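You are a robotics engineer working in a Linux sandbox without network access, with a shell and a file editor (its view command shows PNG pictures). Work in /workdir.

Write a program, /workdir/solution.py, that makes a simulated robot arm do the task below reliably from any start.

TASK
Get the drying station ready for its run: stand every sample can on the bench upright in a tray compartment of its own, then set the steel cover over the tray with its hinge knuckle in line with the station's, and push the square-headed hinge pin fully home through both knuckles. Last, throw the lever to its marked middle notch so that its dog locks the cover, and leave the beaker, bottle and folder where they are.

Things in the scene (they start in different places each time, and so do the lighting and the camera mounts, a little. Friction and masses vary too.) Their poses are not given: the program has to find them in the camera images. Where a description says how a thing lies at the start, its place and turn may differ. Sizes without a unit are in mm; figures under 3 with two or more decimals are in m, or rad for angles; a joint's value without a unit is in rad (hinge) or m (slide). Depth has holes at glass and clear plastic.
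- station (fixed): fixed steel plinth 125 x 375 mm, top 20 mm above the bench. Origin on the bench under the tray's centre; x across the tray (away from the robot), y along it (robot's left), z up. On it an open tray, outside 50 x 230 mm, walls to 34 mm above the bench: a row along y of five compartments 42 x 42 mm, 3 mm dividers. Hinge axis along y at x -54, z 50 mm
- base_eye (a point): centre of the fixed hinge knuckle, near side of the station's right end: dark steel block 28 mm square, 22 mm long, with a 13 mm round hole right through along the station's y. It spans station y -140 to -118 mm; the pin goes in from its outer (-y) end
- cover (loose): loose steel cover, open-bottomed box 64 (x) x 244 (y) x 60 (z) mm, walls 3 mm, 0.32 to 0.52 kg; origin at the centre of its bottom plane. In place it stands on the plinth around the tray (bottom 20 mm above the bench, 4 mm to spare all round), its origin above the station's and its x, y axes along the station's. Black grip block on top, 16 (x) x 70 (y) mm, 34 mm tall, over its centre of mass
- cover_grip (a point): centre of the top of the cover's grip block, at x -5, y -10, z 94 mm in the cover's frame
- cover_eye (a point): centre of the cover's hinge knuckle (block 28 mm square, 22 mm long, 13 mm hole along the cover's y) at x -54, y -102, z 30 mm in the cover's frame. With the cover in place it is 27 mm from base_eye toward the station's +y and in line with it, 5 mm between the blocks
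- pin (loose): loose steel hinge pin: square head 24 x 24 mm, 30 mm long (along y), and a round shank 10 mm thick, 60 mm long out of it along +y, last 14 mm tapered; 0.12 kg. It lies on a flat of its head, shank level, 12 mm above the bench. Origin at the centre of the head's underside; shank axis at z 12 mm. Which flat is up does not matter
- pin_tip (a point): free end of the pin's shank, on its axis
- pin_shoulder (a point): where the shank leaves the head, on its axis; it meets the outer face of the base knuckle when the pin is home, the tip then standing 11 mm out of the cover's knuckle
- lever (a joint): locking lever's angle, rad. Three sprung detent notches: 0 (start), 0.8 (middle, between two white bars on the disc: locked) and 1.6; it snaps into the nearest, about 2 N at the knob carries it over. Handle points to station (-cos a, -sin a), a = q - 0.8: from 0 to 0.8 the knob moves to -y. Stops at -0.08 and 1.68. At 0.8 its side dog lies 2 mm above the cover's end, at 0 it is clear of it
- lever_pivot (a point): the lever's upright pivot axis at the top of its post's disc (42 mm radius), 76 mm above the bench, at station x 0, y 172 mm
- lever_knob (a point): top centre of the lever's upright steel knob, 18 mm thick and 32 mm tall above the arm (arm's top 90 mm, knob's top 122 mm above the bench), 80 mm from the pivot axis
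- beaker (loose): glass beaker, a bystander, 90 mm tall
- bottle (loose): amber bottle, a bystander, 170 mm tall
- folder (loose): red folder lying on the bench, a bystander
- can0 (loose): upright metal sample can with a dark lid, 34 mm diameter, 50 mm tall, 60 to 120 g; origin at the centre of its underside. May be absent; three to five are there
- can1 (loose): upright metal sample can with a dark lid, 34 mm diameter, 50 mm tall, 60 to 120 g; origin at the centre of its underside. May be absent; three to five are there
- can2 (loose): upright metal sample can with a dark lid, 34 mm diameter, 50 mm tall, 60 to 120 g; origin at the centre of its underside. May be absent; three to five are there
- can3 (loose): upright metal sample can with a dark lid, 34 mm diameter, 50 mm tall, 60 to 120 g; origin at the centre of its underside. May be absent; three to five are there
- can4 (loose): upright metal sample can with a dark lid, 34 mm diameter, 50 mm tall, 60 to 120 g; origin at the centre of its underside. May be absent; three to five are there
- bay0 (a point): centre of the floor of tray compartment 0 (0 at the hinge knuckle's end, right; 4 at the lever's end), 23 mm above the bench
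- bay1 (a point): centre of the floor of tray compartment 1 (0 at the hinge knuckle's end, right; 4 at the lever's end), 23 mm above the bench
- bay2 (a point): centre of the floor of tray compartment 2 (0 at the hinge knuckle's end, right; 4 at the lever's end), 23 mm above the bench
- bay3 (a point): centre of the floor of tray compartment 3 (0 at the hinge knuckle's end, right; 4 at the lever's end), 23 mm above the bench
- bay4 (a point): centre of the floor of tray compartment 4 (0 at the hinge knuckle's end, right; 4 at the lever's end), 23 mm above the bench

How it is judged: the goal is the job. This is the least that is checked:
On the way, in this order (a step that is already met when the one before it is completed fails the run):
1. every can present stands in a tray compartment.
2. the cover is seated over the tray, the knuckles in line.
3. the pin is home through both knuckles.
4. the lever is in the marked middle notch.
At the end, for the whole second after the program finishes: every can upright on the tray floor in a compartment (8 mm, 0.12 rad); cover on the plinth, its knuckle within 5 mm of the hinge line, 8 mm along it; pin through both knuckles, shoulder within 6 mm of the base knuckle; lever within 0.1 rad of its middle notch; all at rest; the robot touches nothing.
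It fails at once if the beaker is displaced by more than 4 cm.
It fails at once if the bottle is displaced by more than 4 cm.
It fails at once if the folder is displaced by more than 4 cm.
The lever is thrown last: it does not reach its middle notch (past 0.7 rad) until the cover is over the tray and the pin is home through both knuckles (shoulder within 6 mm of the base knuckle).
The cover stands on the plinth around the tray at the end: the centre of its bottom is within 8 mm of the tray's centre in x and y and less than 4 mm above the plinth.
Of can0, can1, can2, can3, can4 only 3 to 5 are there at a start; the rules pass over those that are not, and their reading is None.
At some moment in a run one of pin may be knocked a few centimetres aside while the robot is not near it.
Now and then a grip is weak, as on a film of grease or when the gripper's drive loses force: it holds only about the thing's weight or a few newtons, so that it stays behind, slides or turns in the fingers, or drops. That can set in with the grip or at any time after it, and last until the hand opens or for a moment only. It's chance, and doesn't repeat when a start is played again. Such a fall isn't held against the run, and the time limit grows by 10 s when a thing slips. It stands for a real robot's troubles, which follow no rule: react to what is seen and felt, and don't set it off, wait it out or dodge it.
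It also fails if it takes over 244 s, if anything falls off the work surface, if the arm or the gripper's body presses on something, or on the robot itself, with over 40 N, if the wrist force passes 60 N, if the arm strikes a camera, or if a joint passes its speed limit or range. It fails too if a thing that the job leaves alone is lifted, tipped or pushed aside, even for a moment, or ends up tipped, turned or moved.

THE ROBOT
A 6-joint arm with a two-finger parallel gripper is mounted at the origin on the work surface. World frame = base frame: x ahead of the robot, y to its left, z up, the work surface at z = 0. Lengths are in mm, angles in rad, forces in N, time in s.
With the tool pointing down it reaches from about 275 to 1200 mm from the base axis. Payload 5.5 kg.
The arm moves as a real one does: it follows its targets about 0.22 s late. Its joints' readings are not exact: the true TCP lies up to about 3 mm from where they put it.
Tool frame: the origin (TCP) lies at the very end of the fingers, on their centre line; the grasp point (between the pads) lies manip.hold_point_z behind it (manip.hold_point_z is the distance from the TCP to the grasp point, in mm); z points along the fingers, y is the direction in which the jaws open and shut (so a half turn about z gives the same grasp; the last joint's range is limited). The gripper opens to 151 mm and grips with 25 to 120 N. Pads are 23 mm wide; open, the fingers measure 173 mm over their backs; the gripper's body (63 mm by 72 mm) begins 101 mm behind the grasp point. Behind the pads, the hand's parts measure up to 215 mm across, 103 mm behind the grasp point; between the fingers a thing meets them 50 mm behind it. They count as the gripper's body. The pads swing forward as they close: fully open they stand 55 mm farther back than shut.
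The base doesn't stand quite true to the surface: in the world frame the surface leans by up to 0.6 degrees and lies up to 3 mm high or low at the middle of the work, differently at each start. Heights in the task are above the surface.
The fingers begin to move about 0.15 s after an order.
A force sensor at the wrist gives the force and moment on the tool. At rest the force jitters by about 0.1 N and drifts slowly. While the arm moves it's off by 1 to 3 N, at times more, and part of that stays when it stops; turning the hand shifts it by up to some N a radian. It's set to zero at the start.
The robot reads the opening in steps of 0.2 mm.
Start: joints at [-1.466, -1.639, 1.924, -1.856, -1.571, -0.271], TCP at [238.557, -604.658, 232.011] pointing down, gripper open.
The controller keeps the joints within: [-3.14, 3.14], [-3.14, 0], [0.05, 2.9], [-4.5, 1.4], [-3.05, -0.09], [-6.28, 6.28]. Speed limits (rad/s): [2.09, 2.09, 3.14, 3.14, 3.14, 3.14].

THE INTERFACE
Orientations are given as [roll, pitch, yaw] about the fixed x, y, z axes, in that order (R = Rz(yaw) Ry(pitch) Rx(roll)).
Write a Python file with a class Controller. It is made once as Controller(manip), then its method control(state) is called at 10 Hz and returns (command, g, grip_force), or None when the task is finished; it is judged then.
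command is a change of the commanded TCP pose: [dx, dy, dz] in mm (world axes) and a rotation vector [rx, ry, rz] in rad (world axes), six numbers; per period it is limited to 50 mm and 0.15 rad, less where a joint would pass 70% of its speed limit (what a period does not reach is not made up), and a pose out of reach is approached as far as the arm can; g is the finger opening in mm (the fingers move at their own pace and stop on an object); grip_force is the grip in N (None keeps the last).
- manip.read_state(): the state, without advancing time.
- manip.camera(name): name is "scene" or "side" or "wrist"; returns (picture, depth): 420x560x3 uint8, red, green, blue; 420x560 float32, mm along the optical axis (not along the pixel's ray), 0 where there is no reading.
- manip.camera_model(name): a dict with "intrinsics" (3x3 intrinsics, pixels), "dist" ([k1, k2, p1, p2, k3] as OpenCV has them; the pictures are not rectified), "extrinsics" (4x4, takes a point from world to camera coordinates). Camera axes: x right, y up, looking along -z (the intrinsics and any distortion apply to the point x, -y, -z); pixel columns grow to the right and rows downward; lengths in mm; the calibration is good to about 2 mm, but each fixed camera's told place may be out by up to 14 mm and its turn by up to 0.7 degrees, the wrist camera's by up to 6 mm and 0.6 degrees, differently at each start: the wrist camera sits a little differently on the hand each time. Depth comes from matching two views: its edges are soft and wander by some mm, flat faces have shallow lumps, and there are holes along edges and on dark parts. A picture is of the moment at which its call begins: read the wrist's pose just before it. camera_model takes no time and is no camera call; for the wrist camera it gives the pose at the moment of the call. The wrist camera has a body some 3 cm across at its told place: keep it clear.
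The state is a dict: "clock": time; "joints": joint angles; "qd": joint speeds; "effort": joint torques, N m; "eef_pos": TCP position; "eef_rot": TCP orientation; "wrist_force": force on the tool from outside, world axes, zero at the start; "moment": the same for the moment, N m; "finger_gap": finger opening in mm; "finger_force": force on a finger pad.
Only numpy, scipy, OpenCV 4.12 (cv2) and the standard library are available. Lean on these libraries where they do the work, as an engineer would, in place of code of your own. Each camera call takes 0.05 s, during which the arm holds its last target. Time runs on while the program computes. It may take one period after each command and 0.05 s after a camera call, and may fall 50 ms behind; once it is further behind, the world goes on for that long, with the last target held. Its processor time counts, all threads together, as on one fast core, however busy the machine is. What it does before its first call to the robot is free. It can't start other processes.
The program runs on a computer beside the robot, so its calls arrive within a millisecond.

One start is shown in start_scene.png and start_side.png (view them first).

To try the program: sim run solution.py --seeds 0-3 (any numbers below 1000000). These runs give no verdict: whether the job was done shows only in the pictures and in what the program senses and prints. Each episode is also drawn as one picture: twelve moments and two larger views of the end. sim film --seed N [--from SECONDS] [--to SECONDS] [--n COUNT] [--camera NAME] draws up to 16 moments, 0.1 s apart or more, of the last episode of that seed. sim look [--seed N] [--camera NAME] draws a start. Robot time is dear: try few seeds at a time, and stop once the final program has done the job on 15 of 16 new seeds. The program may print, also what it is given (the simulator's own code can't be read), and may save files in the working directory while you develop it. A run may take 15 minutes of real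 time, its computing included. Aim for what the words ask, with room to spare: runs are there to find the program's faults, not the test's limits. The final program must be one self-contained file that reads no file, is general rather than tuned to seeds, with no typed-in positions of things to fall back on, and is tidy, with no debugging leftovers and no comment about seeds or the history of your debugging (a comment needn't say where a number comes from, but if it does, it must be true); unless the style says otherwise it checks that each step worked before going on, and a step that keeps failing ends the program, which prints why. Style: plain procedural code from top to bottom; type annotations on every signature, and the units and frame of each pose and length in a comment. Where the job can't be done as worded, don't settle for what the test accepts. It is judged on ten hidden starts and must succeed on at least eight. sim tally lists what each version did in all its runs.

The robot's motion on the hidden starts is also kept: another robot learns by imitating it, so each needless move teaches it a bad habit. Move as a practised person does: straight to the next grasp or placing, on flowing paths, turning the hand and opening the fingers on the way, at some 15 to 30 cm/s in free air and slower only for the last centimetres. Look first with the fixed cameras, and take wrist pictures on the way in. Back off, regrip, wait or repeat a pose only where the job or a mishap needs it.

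View /workdir/start_scene.png

View /workdir/start_side.png

```bash
cd /workdir; ls -la; sim --help; sim run --help; sim look --help; sim film --help; nproc; python3 -c "import sys,cv2,scipy,numpy;print(sys.version,cv2.__version__,scipy.__version__,numpy.__version__)"; python3 -c "import matplotlib"
```

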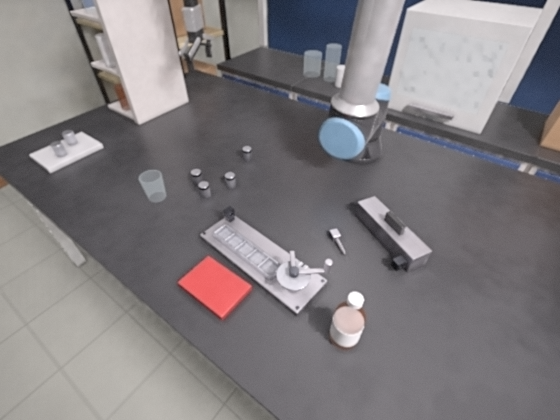

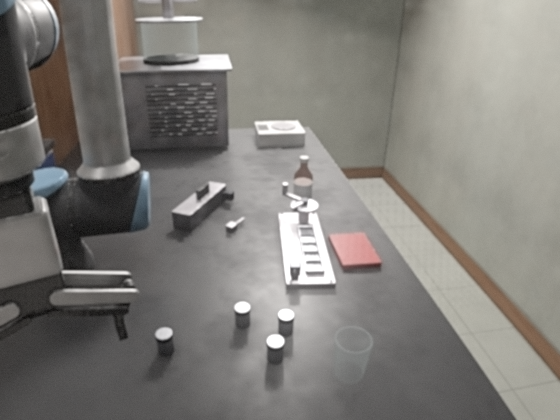

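```text
total 572
drwxr-xr-x  3 agent agent   4096 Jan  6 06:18 .
drwxr-xr-x 23 root  root    4096 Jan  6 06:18 ..
drwxr-xr-x  2 agent agent   4096 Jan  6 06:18 pics
-rw-r--r--  1 agent agent 289509 Jan  1  1970 start_scene.png
-rw-r--r--  1 agent agent 281263 Jan  1  1970 start_side.png
usage: sim [-h] {run,look,film,tally} ...

positional arguments:
  {run,look,film,tally}

options:
  -h, --help            show this help message and exit
usage: sim run [-h] [--seeds SEEDS] [--film] program

positional arguments:
  program

options:
  -h, --help     show this help message and exit
  --seeds SEEDS
  --film
usage: sim look [-h] [--seed SEED] [--camera CAMERA]

options:
  -h, --help       show this help message and exit
  --seed SEED
  --camera CAMERA
usage: sim film [-h] [--seed SEED] [--from START] [--to STOP] [--n N]
                [--camera CAMERA]

options:
  -h, --help       show this help message and exit
  --seed SEED
  --from START
  --to STOP
  --n N
  --camera CAMERA
4
3.13.15 (main, Aug  5 2026, 12:25:43) [GCC 15.3.0] 4.12.0 1.16.1 2.3.5
Traceback (most recent call last):
  File "<string>", line 1, in <module>
    import matplotlib
ModuleNotFoundError: No module named 'matplotlib'
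```

```bash
cd /workdir; ls pics; mkdir -p data; cat > grab.py <<'E'
import numpy as np, pickle, time, os
class Controller:
    def __init__(s,m):
        s.m=m
        print([a for a in dir(m) if not a.startswith('__')], m.hold_point_z)
    def control(s,st):
        d={'st':st}
        for c in ('scene','side','wrist'):
            d[c]=(s.m.camera_model(c),)+tuple(s.m.camera(c))
            d[c+'2']=(s.m.camera_model(c),)+tuple(s.m.camera(c))
        n=len(os.listdir('data'))
        pickle.dump(d,open(f'data/start{n}.pkl','wb'))
        np.set_printoptions(precision=3,suppress=True)
        print(n,st)
        for c in ('scene','side','wrist'): print(c,d[c][0], np.linalg.inv(d[c][0]['extrinsics']))
        return None
E
time sim run grab.py --seeds 0-0; ls data pics
```

```text
seed 0: ran (1.6 s)
  peaks (forces smoothed over 0.04 s; joint_speed as a share of its limit): {'wrist_N': 0.04, 'joint_speed': 0.0}
  printed:
    ['Unreachable', 'camera', 'camera_model', 'hold_point_z', 'read_state'] 18.0
    0 {'clock': 0.0, 'joints': array([-1.466, -1.639,  1.924, -1.856, -1.571, -0.271]), 'qd': array([-0.   , -0.   , -0.002,  0.   , -0.001,  0.   ]), 'effort': array([ -0.194, -39.524, -47.31 ,  -4.561,  -0.013,   0.003]), 'eef_pos': array([ 238.552, -604.651,  232.004]), 'eef_rot': array([ 3.142,  0.   , -1.195]), 'wrist_force': array([0., 0., 0.]), 'moment': array([-0.   , -0.001,  0.001]), 'finger_force': 0.0, 'finger_gap': 150.72}
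    scene {'intrinsics': array([[309.414,   0.   , 276.531],
           [  0.   , 309.414, 213.476],
           [  0.   ,   0.   ,   1.   ]]), 'dist': array([-0.011,  0.   ,  0.   ,  0.   ,  0.   ]), 'extrinsics': array([[   -0.606,     0.795,     0.018,   326.173],
           [   -0.573,    -0.452,     0.684,   277.527],
           [    0.552,     0.404,     0.73 , -1287.719],
           [    0.   ,     0.   ,     0.   ,     1.   ]])} [[  -0.606   -0.573    0.552 1067.513]
     [   0.795   -0.452    0.404  385.808]
     [   0.018    0.684    0.73   743.774]
     [   0.       0.       0.       1.   ]]
    side {'intrinsics': array([[423.94 ,   0.   , 275.678],
           [  0.   , 423.94 , 214.255],
           [  0.   ,   0.   ,   1.   ]]), 'dist': array([-0.112,  0.   ,  0.   ,  0.   ,  0.   ]), 'extrinsics': array([[    0.987,    -0.163,     0.001,  -584.683],
           [    0.076,     0.467,     0.881,  -137.081],
           [   -0.144,    -0.869,     0.473, -1087.906],
           [    0.   ,     0.   ,     0.   ,     1.   ]])} [[   0.987    0.076   -0.144  430.894]
     [  -0.163    0.467   -0.869 -976.977]
     [   0.001    0.881    0.473  635.636]
     [   0.       0.       0.       1.   ]]
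    wrist {'intrinsics': array([[353.239,   0.   , 282.223],
           [  0.   , 353.239, 208.233],
           [  0.   ,   0.   ,   1.   ]]), 'dist': array([-0.018,  0.   ,  0.   ,  0.   ,  0.   ]), 'extrinsics': array([[  -0.93 ,   -0.368,   -0.001,    7.254],
           [   0.345,   -0.872,   -0.348, -540.089],
           [   0.127,   -0.324,    0.938, -685.144],
           [   0.   ,    0.   ,    0.   ,    1.   ]])} [[  -0.93     0.345    0.127  280.194]
     [  -0.368   -0.872   -0.324 -689.898]
     [  -0.001   -0.348    0.938  454.646]
     [   0.       0.       0.       1.   ]]
1 run
data:
start0.pkl

pics:

real	0m9.051s
user	0m0.034s
sys	0m0.030s
```

```bash
cd /workdir; sed -i 's/^        for c in (.scene.,.side.,.wrist.): print.*/        print(np.linalg.inv(d["scene"][0]["extrinsics"])[:3,3],np.linalg.inv(d["side"][0]["extrinsics"])[:3,3],np.linalg.inv(d["wrist"][0]["extrinsics"])[:3,3],[(d[c][0]["intrinsics"][0,0],d[c][0]["dist"][0]) for c in ("scene","side","wrist")])/; s/print(n,st)/print(n)/' grab.py; sim run grab.py --seeds 1-11 | grep -v -e peaks -e printed -e Unreach; ls . data pics
cat > v.py <<'E'
import pickle,cv2,numpy as np
for c in ('scene','side'):
    ims=[pickle.load(open(f'data/start{i}.pkl','rb'))[c][1][...,::-1] for i in range(12)]
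    cv2.imwrite(f'pics/all_{c}.png',np.vstack([np.hstack(ims[i:i+3]) for i in range(0,12,3)]))
E
python3 v.py
```

```text
seed 1: ran (1.6 s)
    3
    [1079.35   371.243  688.751] [ 435.998 -959.567  655.562] [ 280.198 -689.897  454.643] [(np.float64(309.41353420008636), np.float64(-0.011366078269727289)), (np.float64(423.93989184667356), np.float64(-0.11246881538655988)), (np.float64(353.2388684562325), np.float64(-0.01754636160409867))]
seed 2: ran (1.6 s)
    1
    [1082.858  397.561  719.876] [ 427.881 -955.735  669.384] [ 280.202 -689.897  454.639] [(np.float64(309.41353420008636), np.float64(-0.011366078269727289)), (np.float64(423.93989184667356), np.float64(-0.11246881538655988)), (np.float64(353.2388684562325), np.float64(-0.01754636160409867))]
seed 3: ran (1.6 s)
    2
    [1078.801  386.838  722.455] [ 403.808 -943.739  636.033] [ 280.197 -689.899  454.644] [(np.float64(309.41353420008636), np.float64(-0.011366078269727289)), (np.float64(423.93989184667356), np.float64(-0.11246881538655988)), (np.float64(353.2388684562325), np.float64(-0.01754636160409867))]
seed 4: ran (1.6 s)
    4
    [1086.932  412.85   724.721] [ 449.792 -988.637  674.234] [ 280.197 -689.896  454.643] [(np.float64(309.41353420008636), np.float64(-0.011366078269727289)), (np.float64(423.93989184667356), np.float64(-0.11246881538655988)), (np.float64(353.2388684562325), np.float64(-0.01754636160409867))]
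seed 5: ran (1.6 s)
    5
    [1077.662  376.585  723.794] [ 409.323 -969.682  654.406] [ 280.2   -689.898  454.641] [(np.float64(309.41353420008636), np.float64(-0.011366078269727289)), (np.float64(423.93989184667356), np.float64(-0.11246881538655988)), (np.float64(353.2388684562325), np.float64(-0.01754636160409867))]
seed 6: ran (1.6 s)
    6
    [1076.136  389.61   730.146] [ 432.357 -966.501  659.868] [ 280.197 -689.898  454.644] [(np.float64(309.41353420008636), np.float64(-0.011366078269727289)), (np.float64(423.93989184667356), np.float64(-0.11246881538655988)), (np.float64(353.2388684562325), np.float64(-0.01754636160409867))]
seed 7: ran (1.6 s)
    7
    [1056.21   373.692  701.556] [ 407.295 -978.588  656.266] [ 280.2   -689.896  454.641] [(np.float64(309.41353420008636), np.float64(-0.011366078269727289)), (np.float64(423.93989184667356), np.float64(-0.11246881538655988)), (np.float64(353.2388684562325), np.float64(-0.01754636160409867))]
seed 8: ran (1.6 s)
    8
    [1107.695  394.521  692.077] [ 445.542 -975.628  683.792] [ 280.203 -689.899  454.638] [(np.float64(309.41353420008636), np.float64(-0.011366078269727289)), (np.float64(423.93989184667356), np.float64(-0.11246881538655988)), (np.float64(353.2388684562325), np.float64(-0.01754636160409867))]
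seed 9: ran (1.6 s)
    10
    [1074.767  403.833  702.719] [ 446.851 -951.967  662.206] [ 280.199 -689.892  454.641] [(np.float64(309.41353420008636), np.float64(-0.011366078269727289)), (np.float64(423.93989184667356), np.float64(-0.11246881538655988)), (np.float64(353.2388684562325), np.float64(-0.01754636160409867))]
seed 10: ran (1.6 s)
    9
    [1075.332  399.366  720.798] [ 451.843 -950.276  681.574] [ 280.196 -689.896  454.645] [(np.float64(309.41353420008636), np.float64(-0.011366078269727289)), (np.float64(423.93989184667356), np.float64(-0.11246881538655988)), (np.float64(353.2388684562325), np.float64(-0.01754636160409867))]
seed 11: ran (1.6 s)
    11
    [1057.871  410.853  715.973] [ 437.699 -974.007  689.774] [ 280.204 -689.895  454.637] [(np.float64(309.41353420008636), np.float64(-0.011366078269727289)), (np.float64(423.93989184667356), np.float64(-0.11246881538655988)), (np.float64(353.2388684562325), np.float64(-0.01754636160409867))]
11 run
.:
data
grab.py
pics
start_scene.png
start_side.png

data:
start0.pkl
start1.pkl
start10.pkl
start11.pkl
start2.pkl
start3.pkl
start4.pkl
start5.pkl
start6.pkl
start7.pkl
start8.pkl
start9.pkl

pics:
```

View /workdir/pics/all_scene.png

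View /workdir/pics/all_side.png

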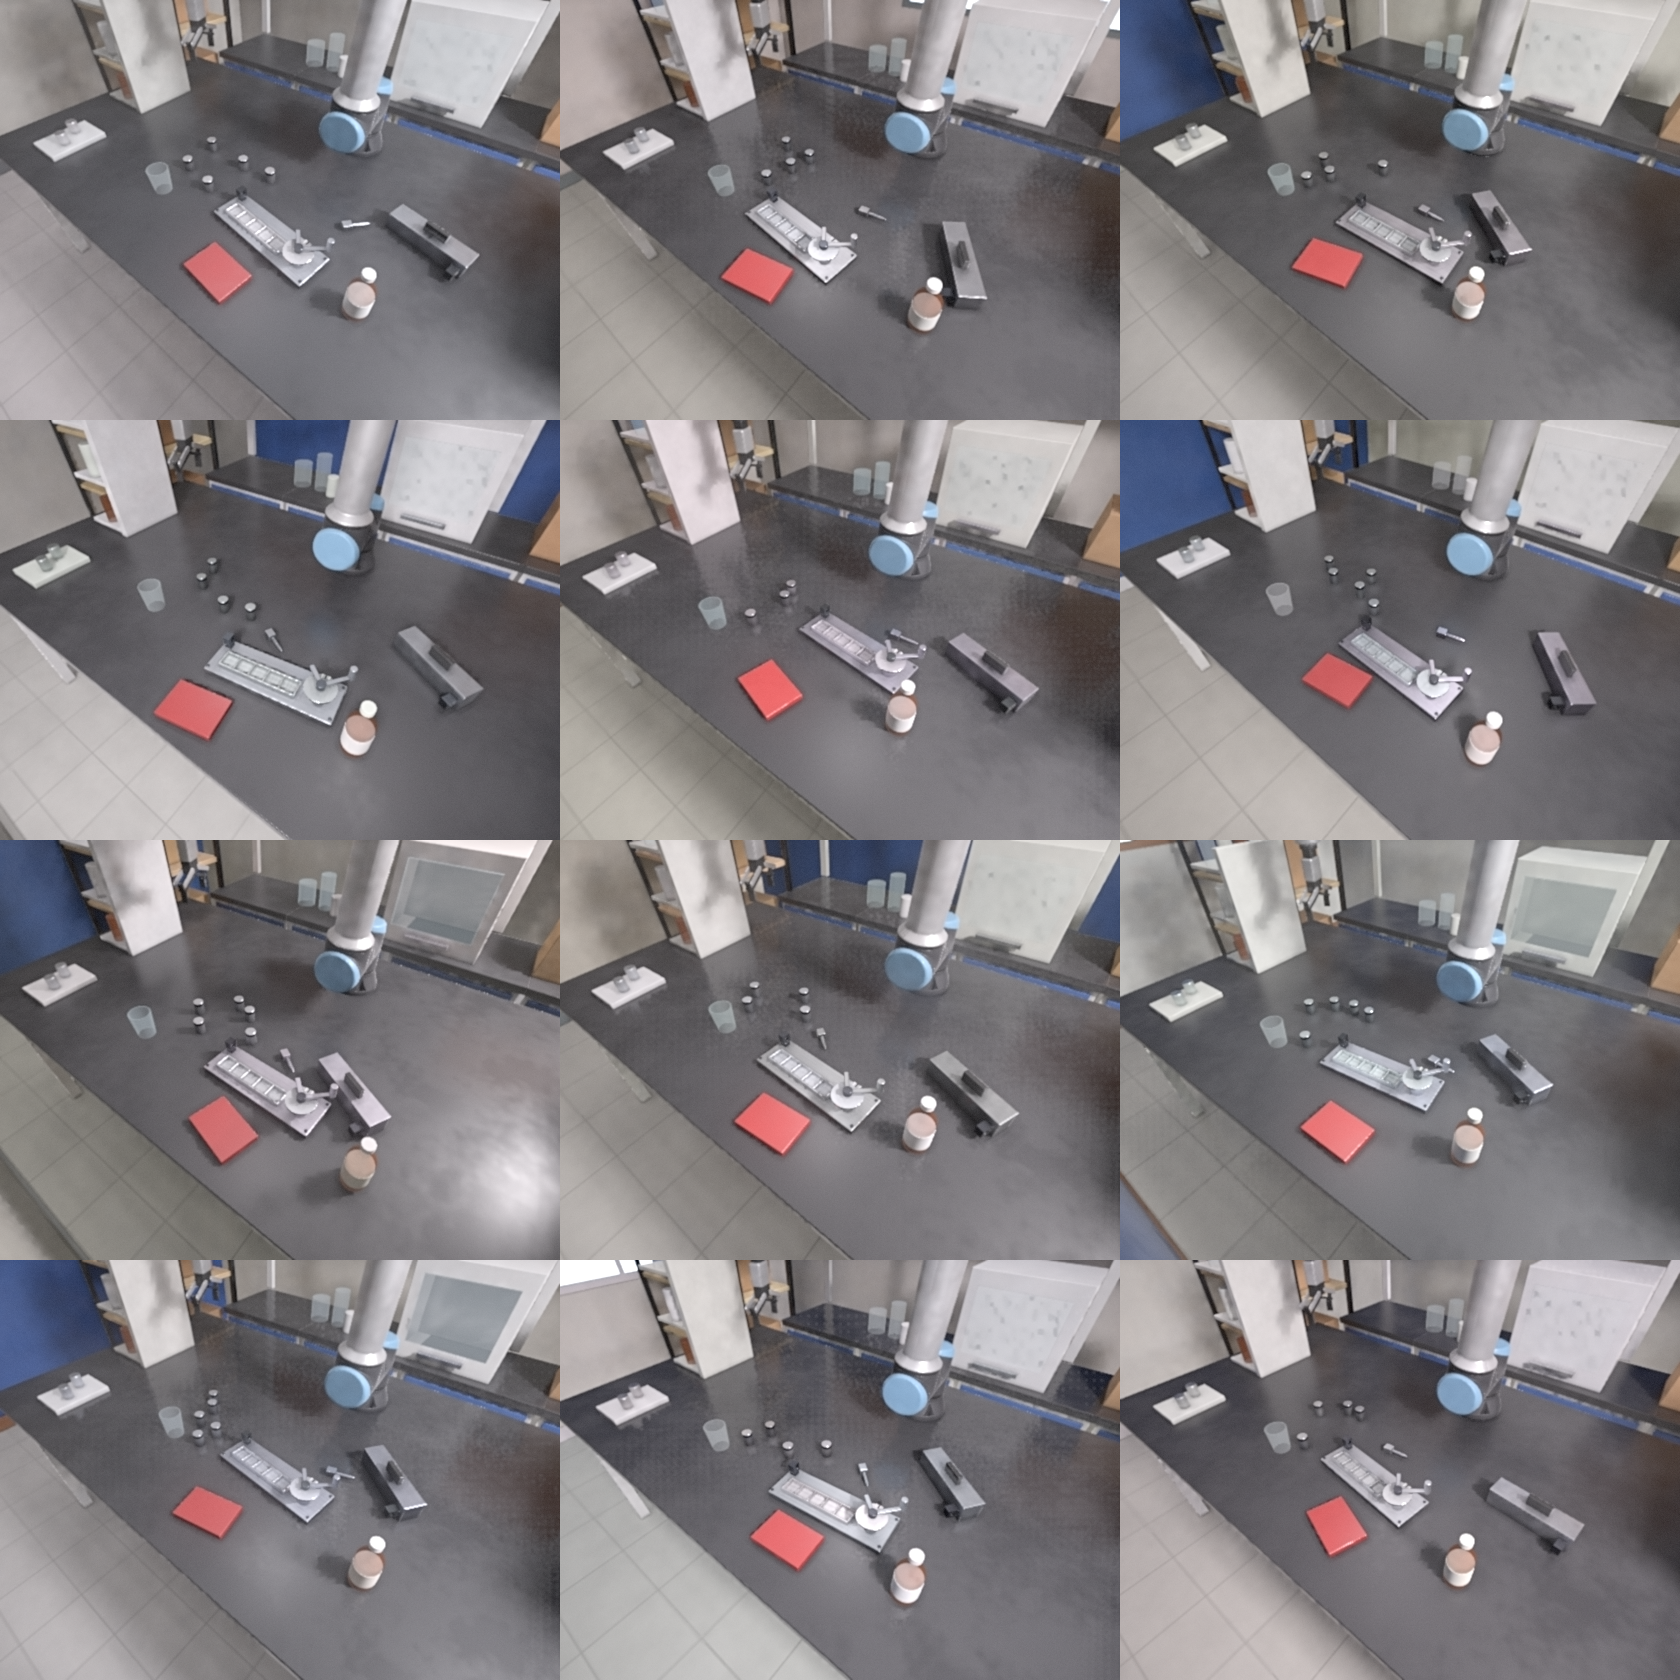

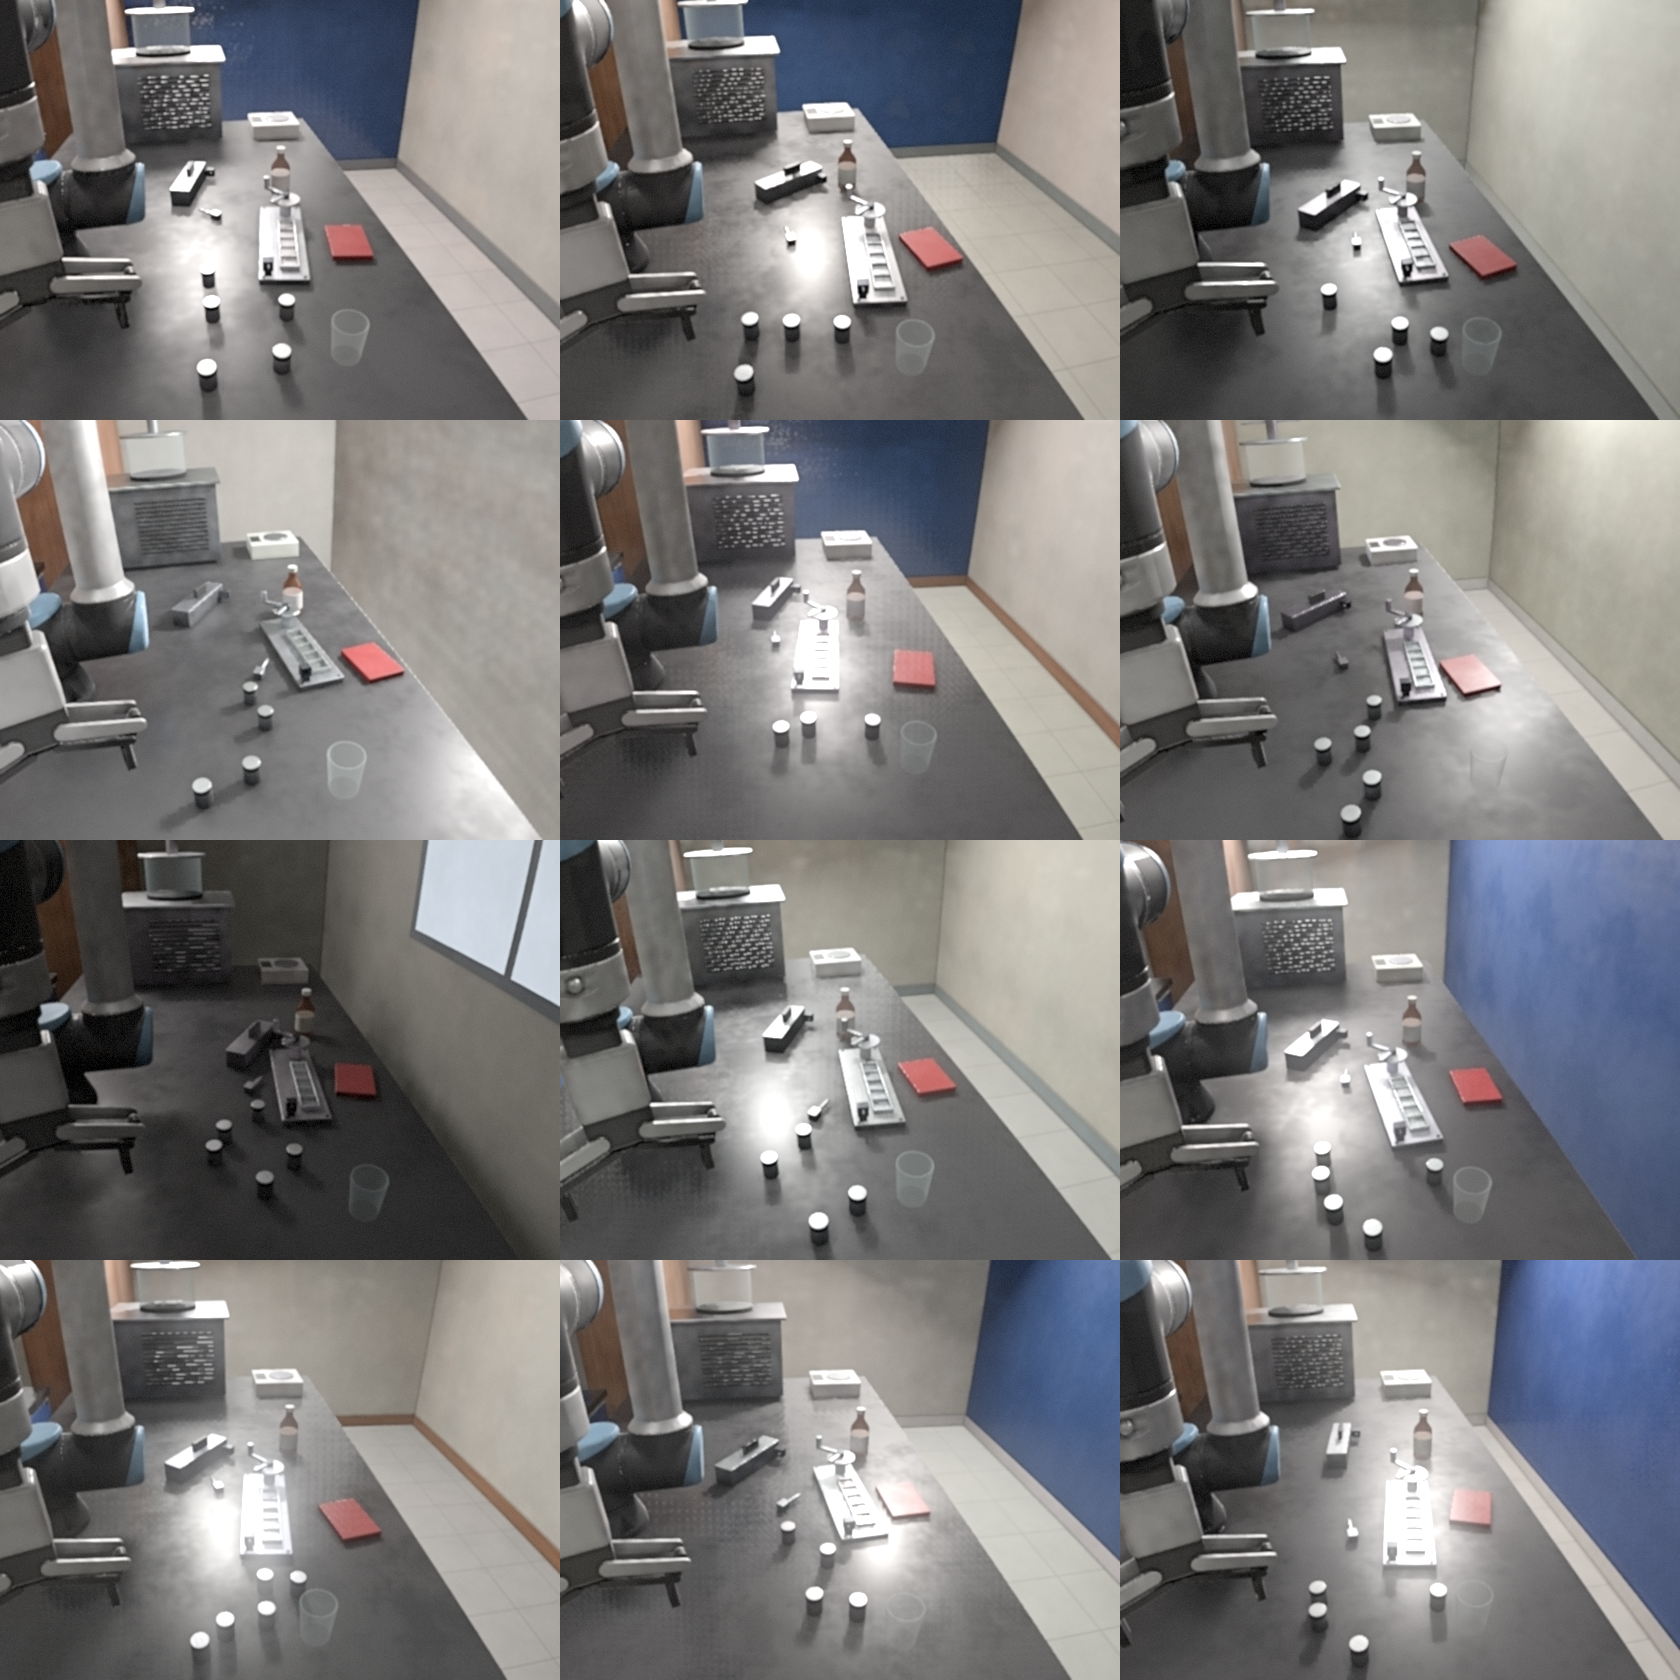

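```bash
cd /workdir; cat > u.py <<'E'
import pickle,cv2,numpy as np
np.set_printoptions(precision=2,suppress=True,linewidth=160)
def cloud(model,depth):
    K=model['intrinsics'];v,u=np.mgrid[:420,:560]
    n=cv2.undistortPoints(np.stack([u,v],-1).reshape(-1,1,2).astype(np.float64),K,model['dist']).reshape(420,560,2)
    P=np.stack([n[...,0]*depth,-n[...,1]*depth,-depth],-1)
    T=np.linalg.inv(model['extrinsics'])
    return P@T[:3,:3].T+T[:3,3]
def col(z,lo,hi):
    return cv2.applyColorMap(np.clip((z-lo)/(hi-lo)*255,0,255).astype(np.uint8),cv2.COLORMAP_TURBO)
def top(P,ok,res=2,lo=-15,hi=110,box=(100,1000,-700,700)):
    p=P[ok];H=np.full((int((box[1]-box[0])/res),int((box[3]-box[2])/res)),-999.)
    i=((box[1]-p[:,0])/res).astype(int);j=((box[3]-p[:,1])/res).astype(int)
    m=(i>=0)&(j>=0)&(i<H.shape[0])&(j<H.shape[1])
    np.maximum.at(H,(i[m],j[m]),p[m,2])
    im=col(H,lo,hi);im[H<-900]=0
    return im
E
cat > v.py <<'E'
from u import *
rows=[]
for i in (0,6,9):
    d=pickle.load(open(f'data/start{i}.pkl','rb'))
    r=[];t=[]
    for c in ('scene','side','wrist'):
        m,im,dep=d[c];P=cloud(m,dep);z=col(P[...,2],-15,110);z[dep==0]=0;r.append(z)
    rows.append(np.hstack(r))
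rows.append(np.hstack([pickle.load(open(f'data/start{i}.pkl','rb'))['wrist'][1][...,::-1] for i in (0,6,9)]))
cv2.imwrite('pics/a.png',np.vstack(rows))
rows=[]
for i in (0,6,9):
    d=pickle.load(open(f'data/start{i}.pkl','rb'))
    rows.append(np.hstack([top(cloud(d[c][0],d[c][2]),d[c][2]>0) for c in ('scene','side')]))
cv2.imwrite('pics/b.png',np.vstack(rows))
for c in ('scene','side','wrist'):
    a,b=d[c][2],d[c+'2'][2];ok=(a>0)&(b>0);print(c,np.percentile(np.abs(a-b)[ok],[50,90]))
E
python3 v.py
```

View /workdir/pics/a.png

View /workdir/pics/b.png

```text
scene [2.26 7.74]
side [ 3.4  17.38]
wrist [0.79 2.02]
```

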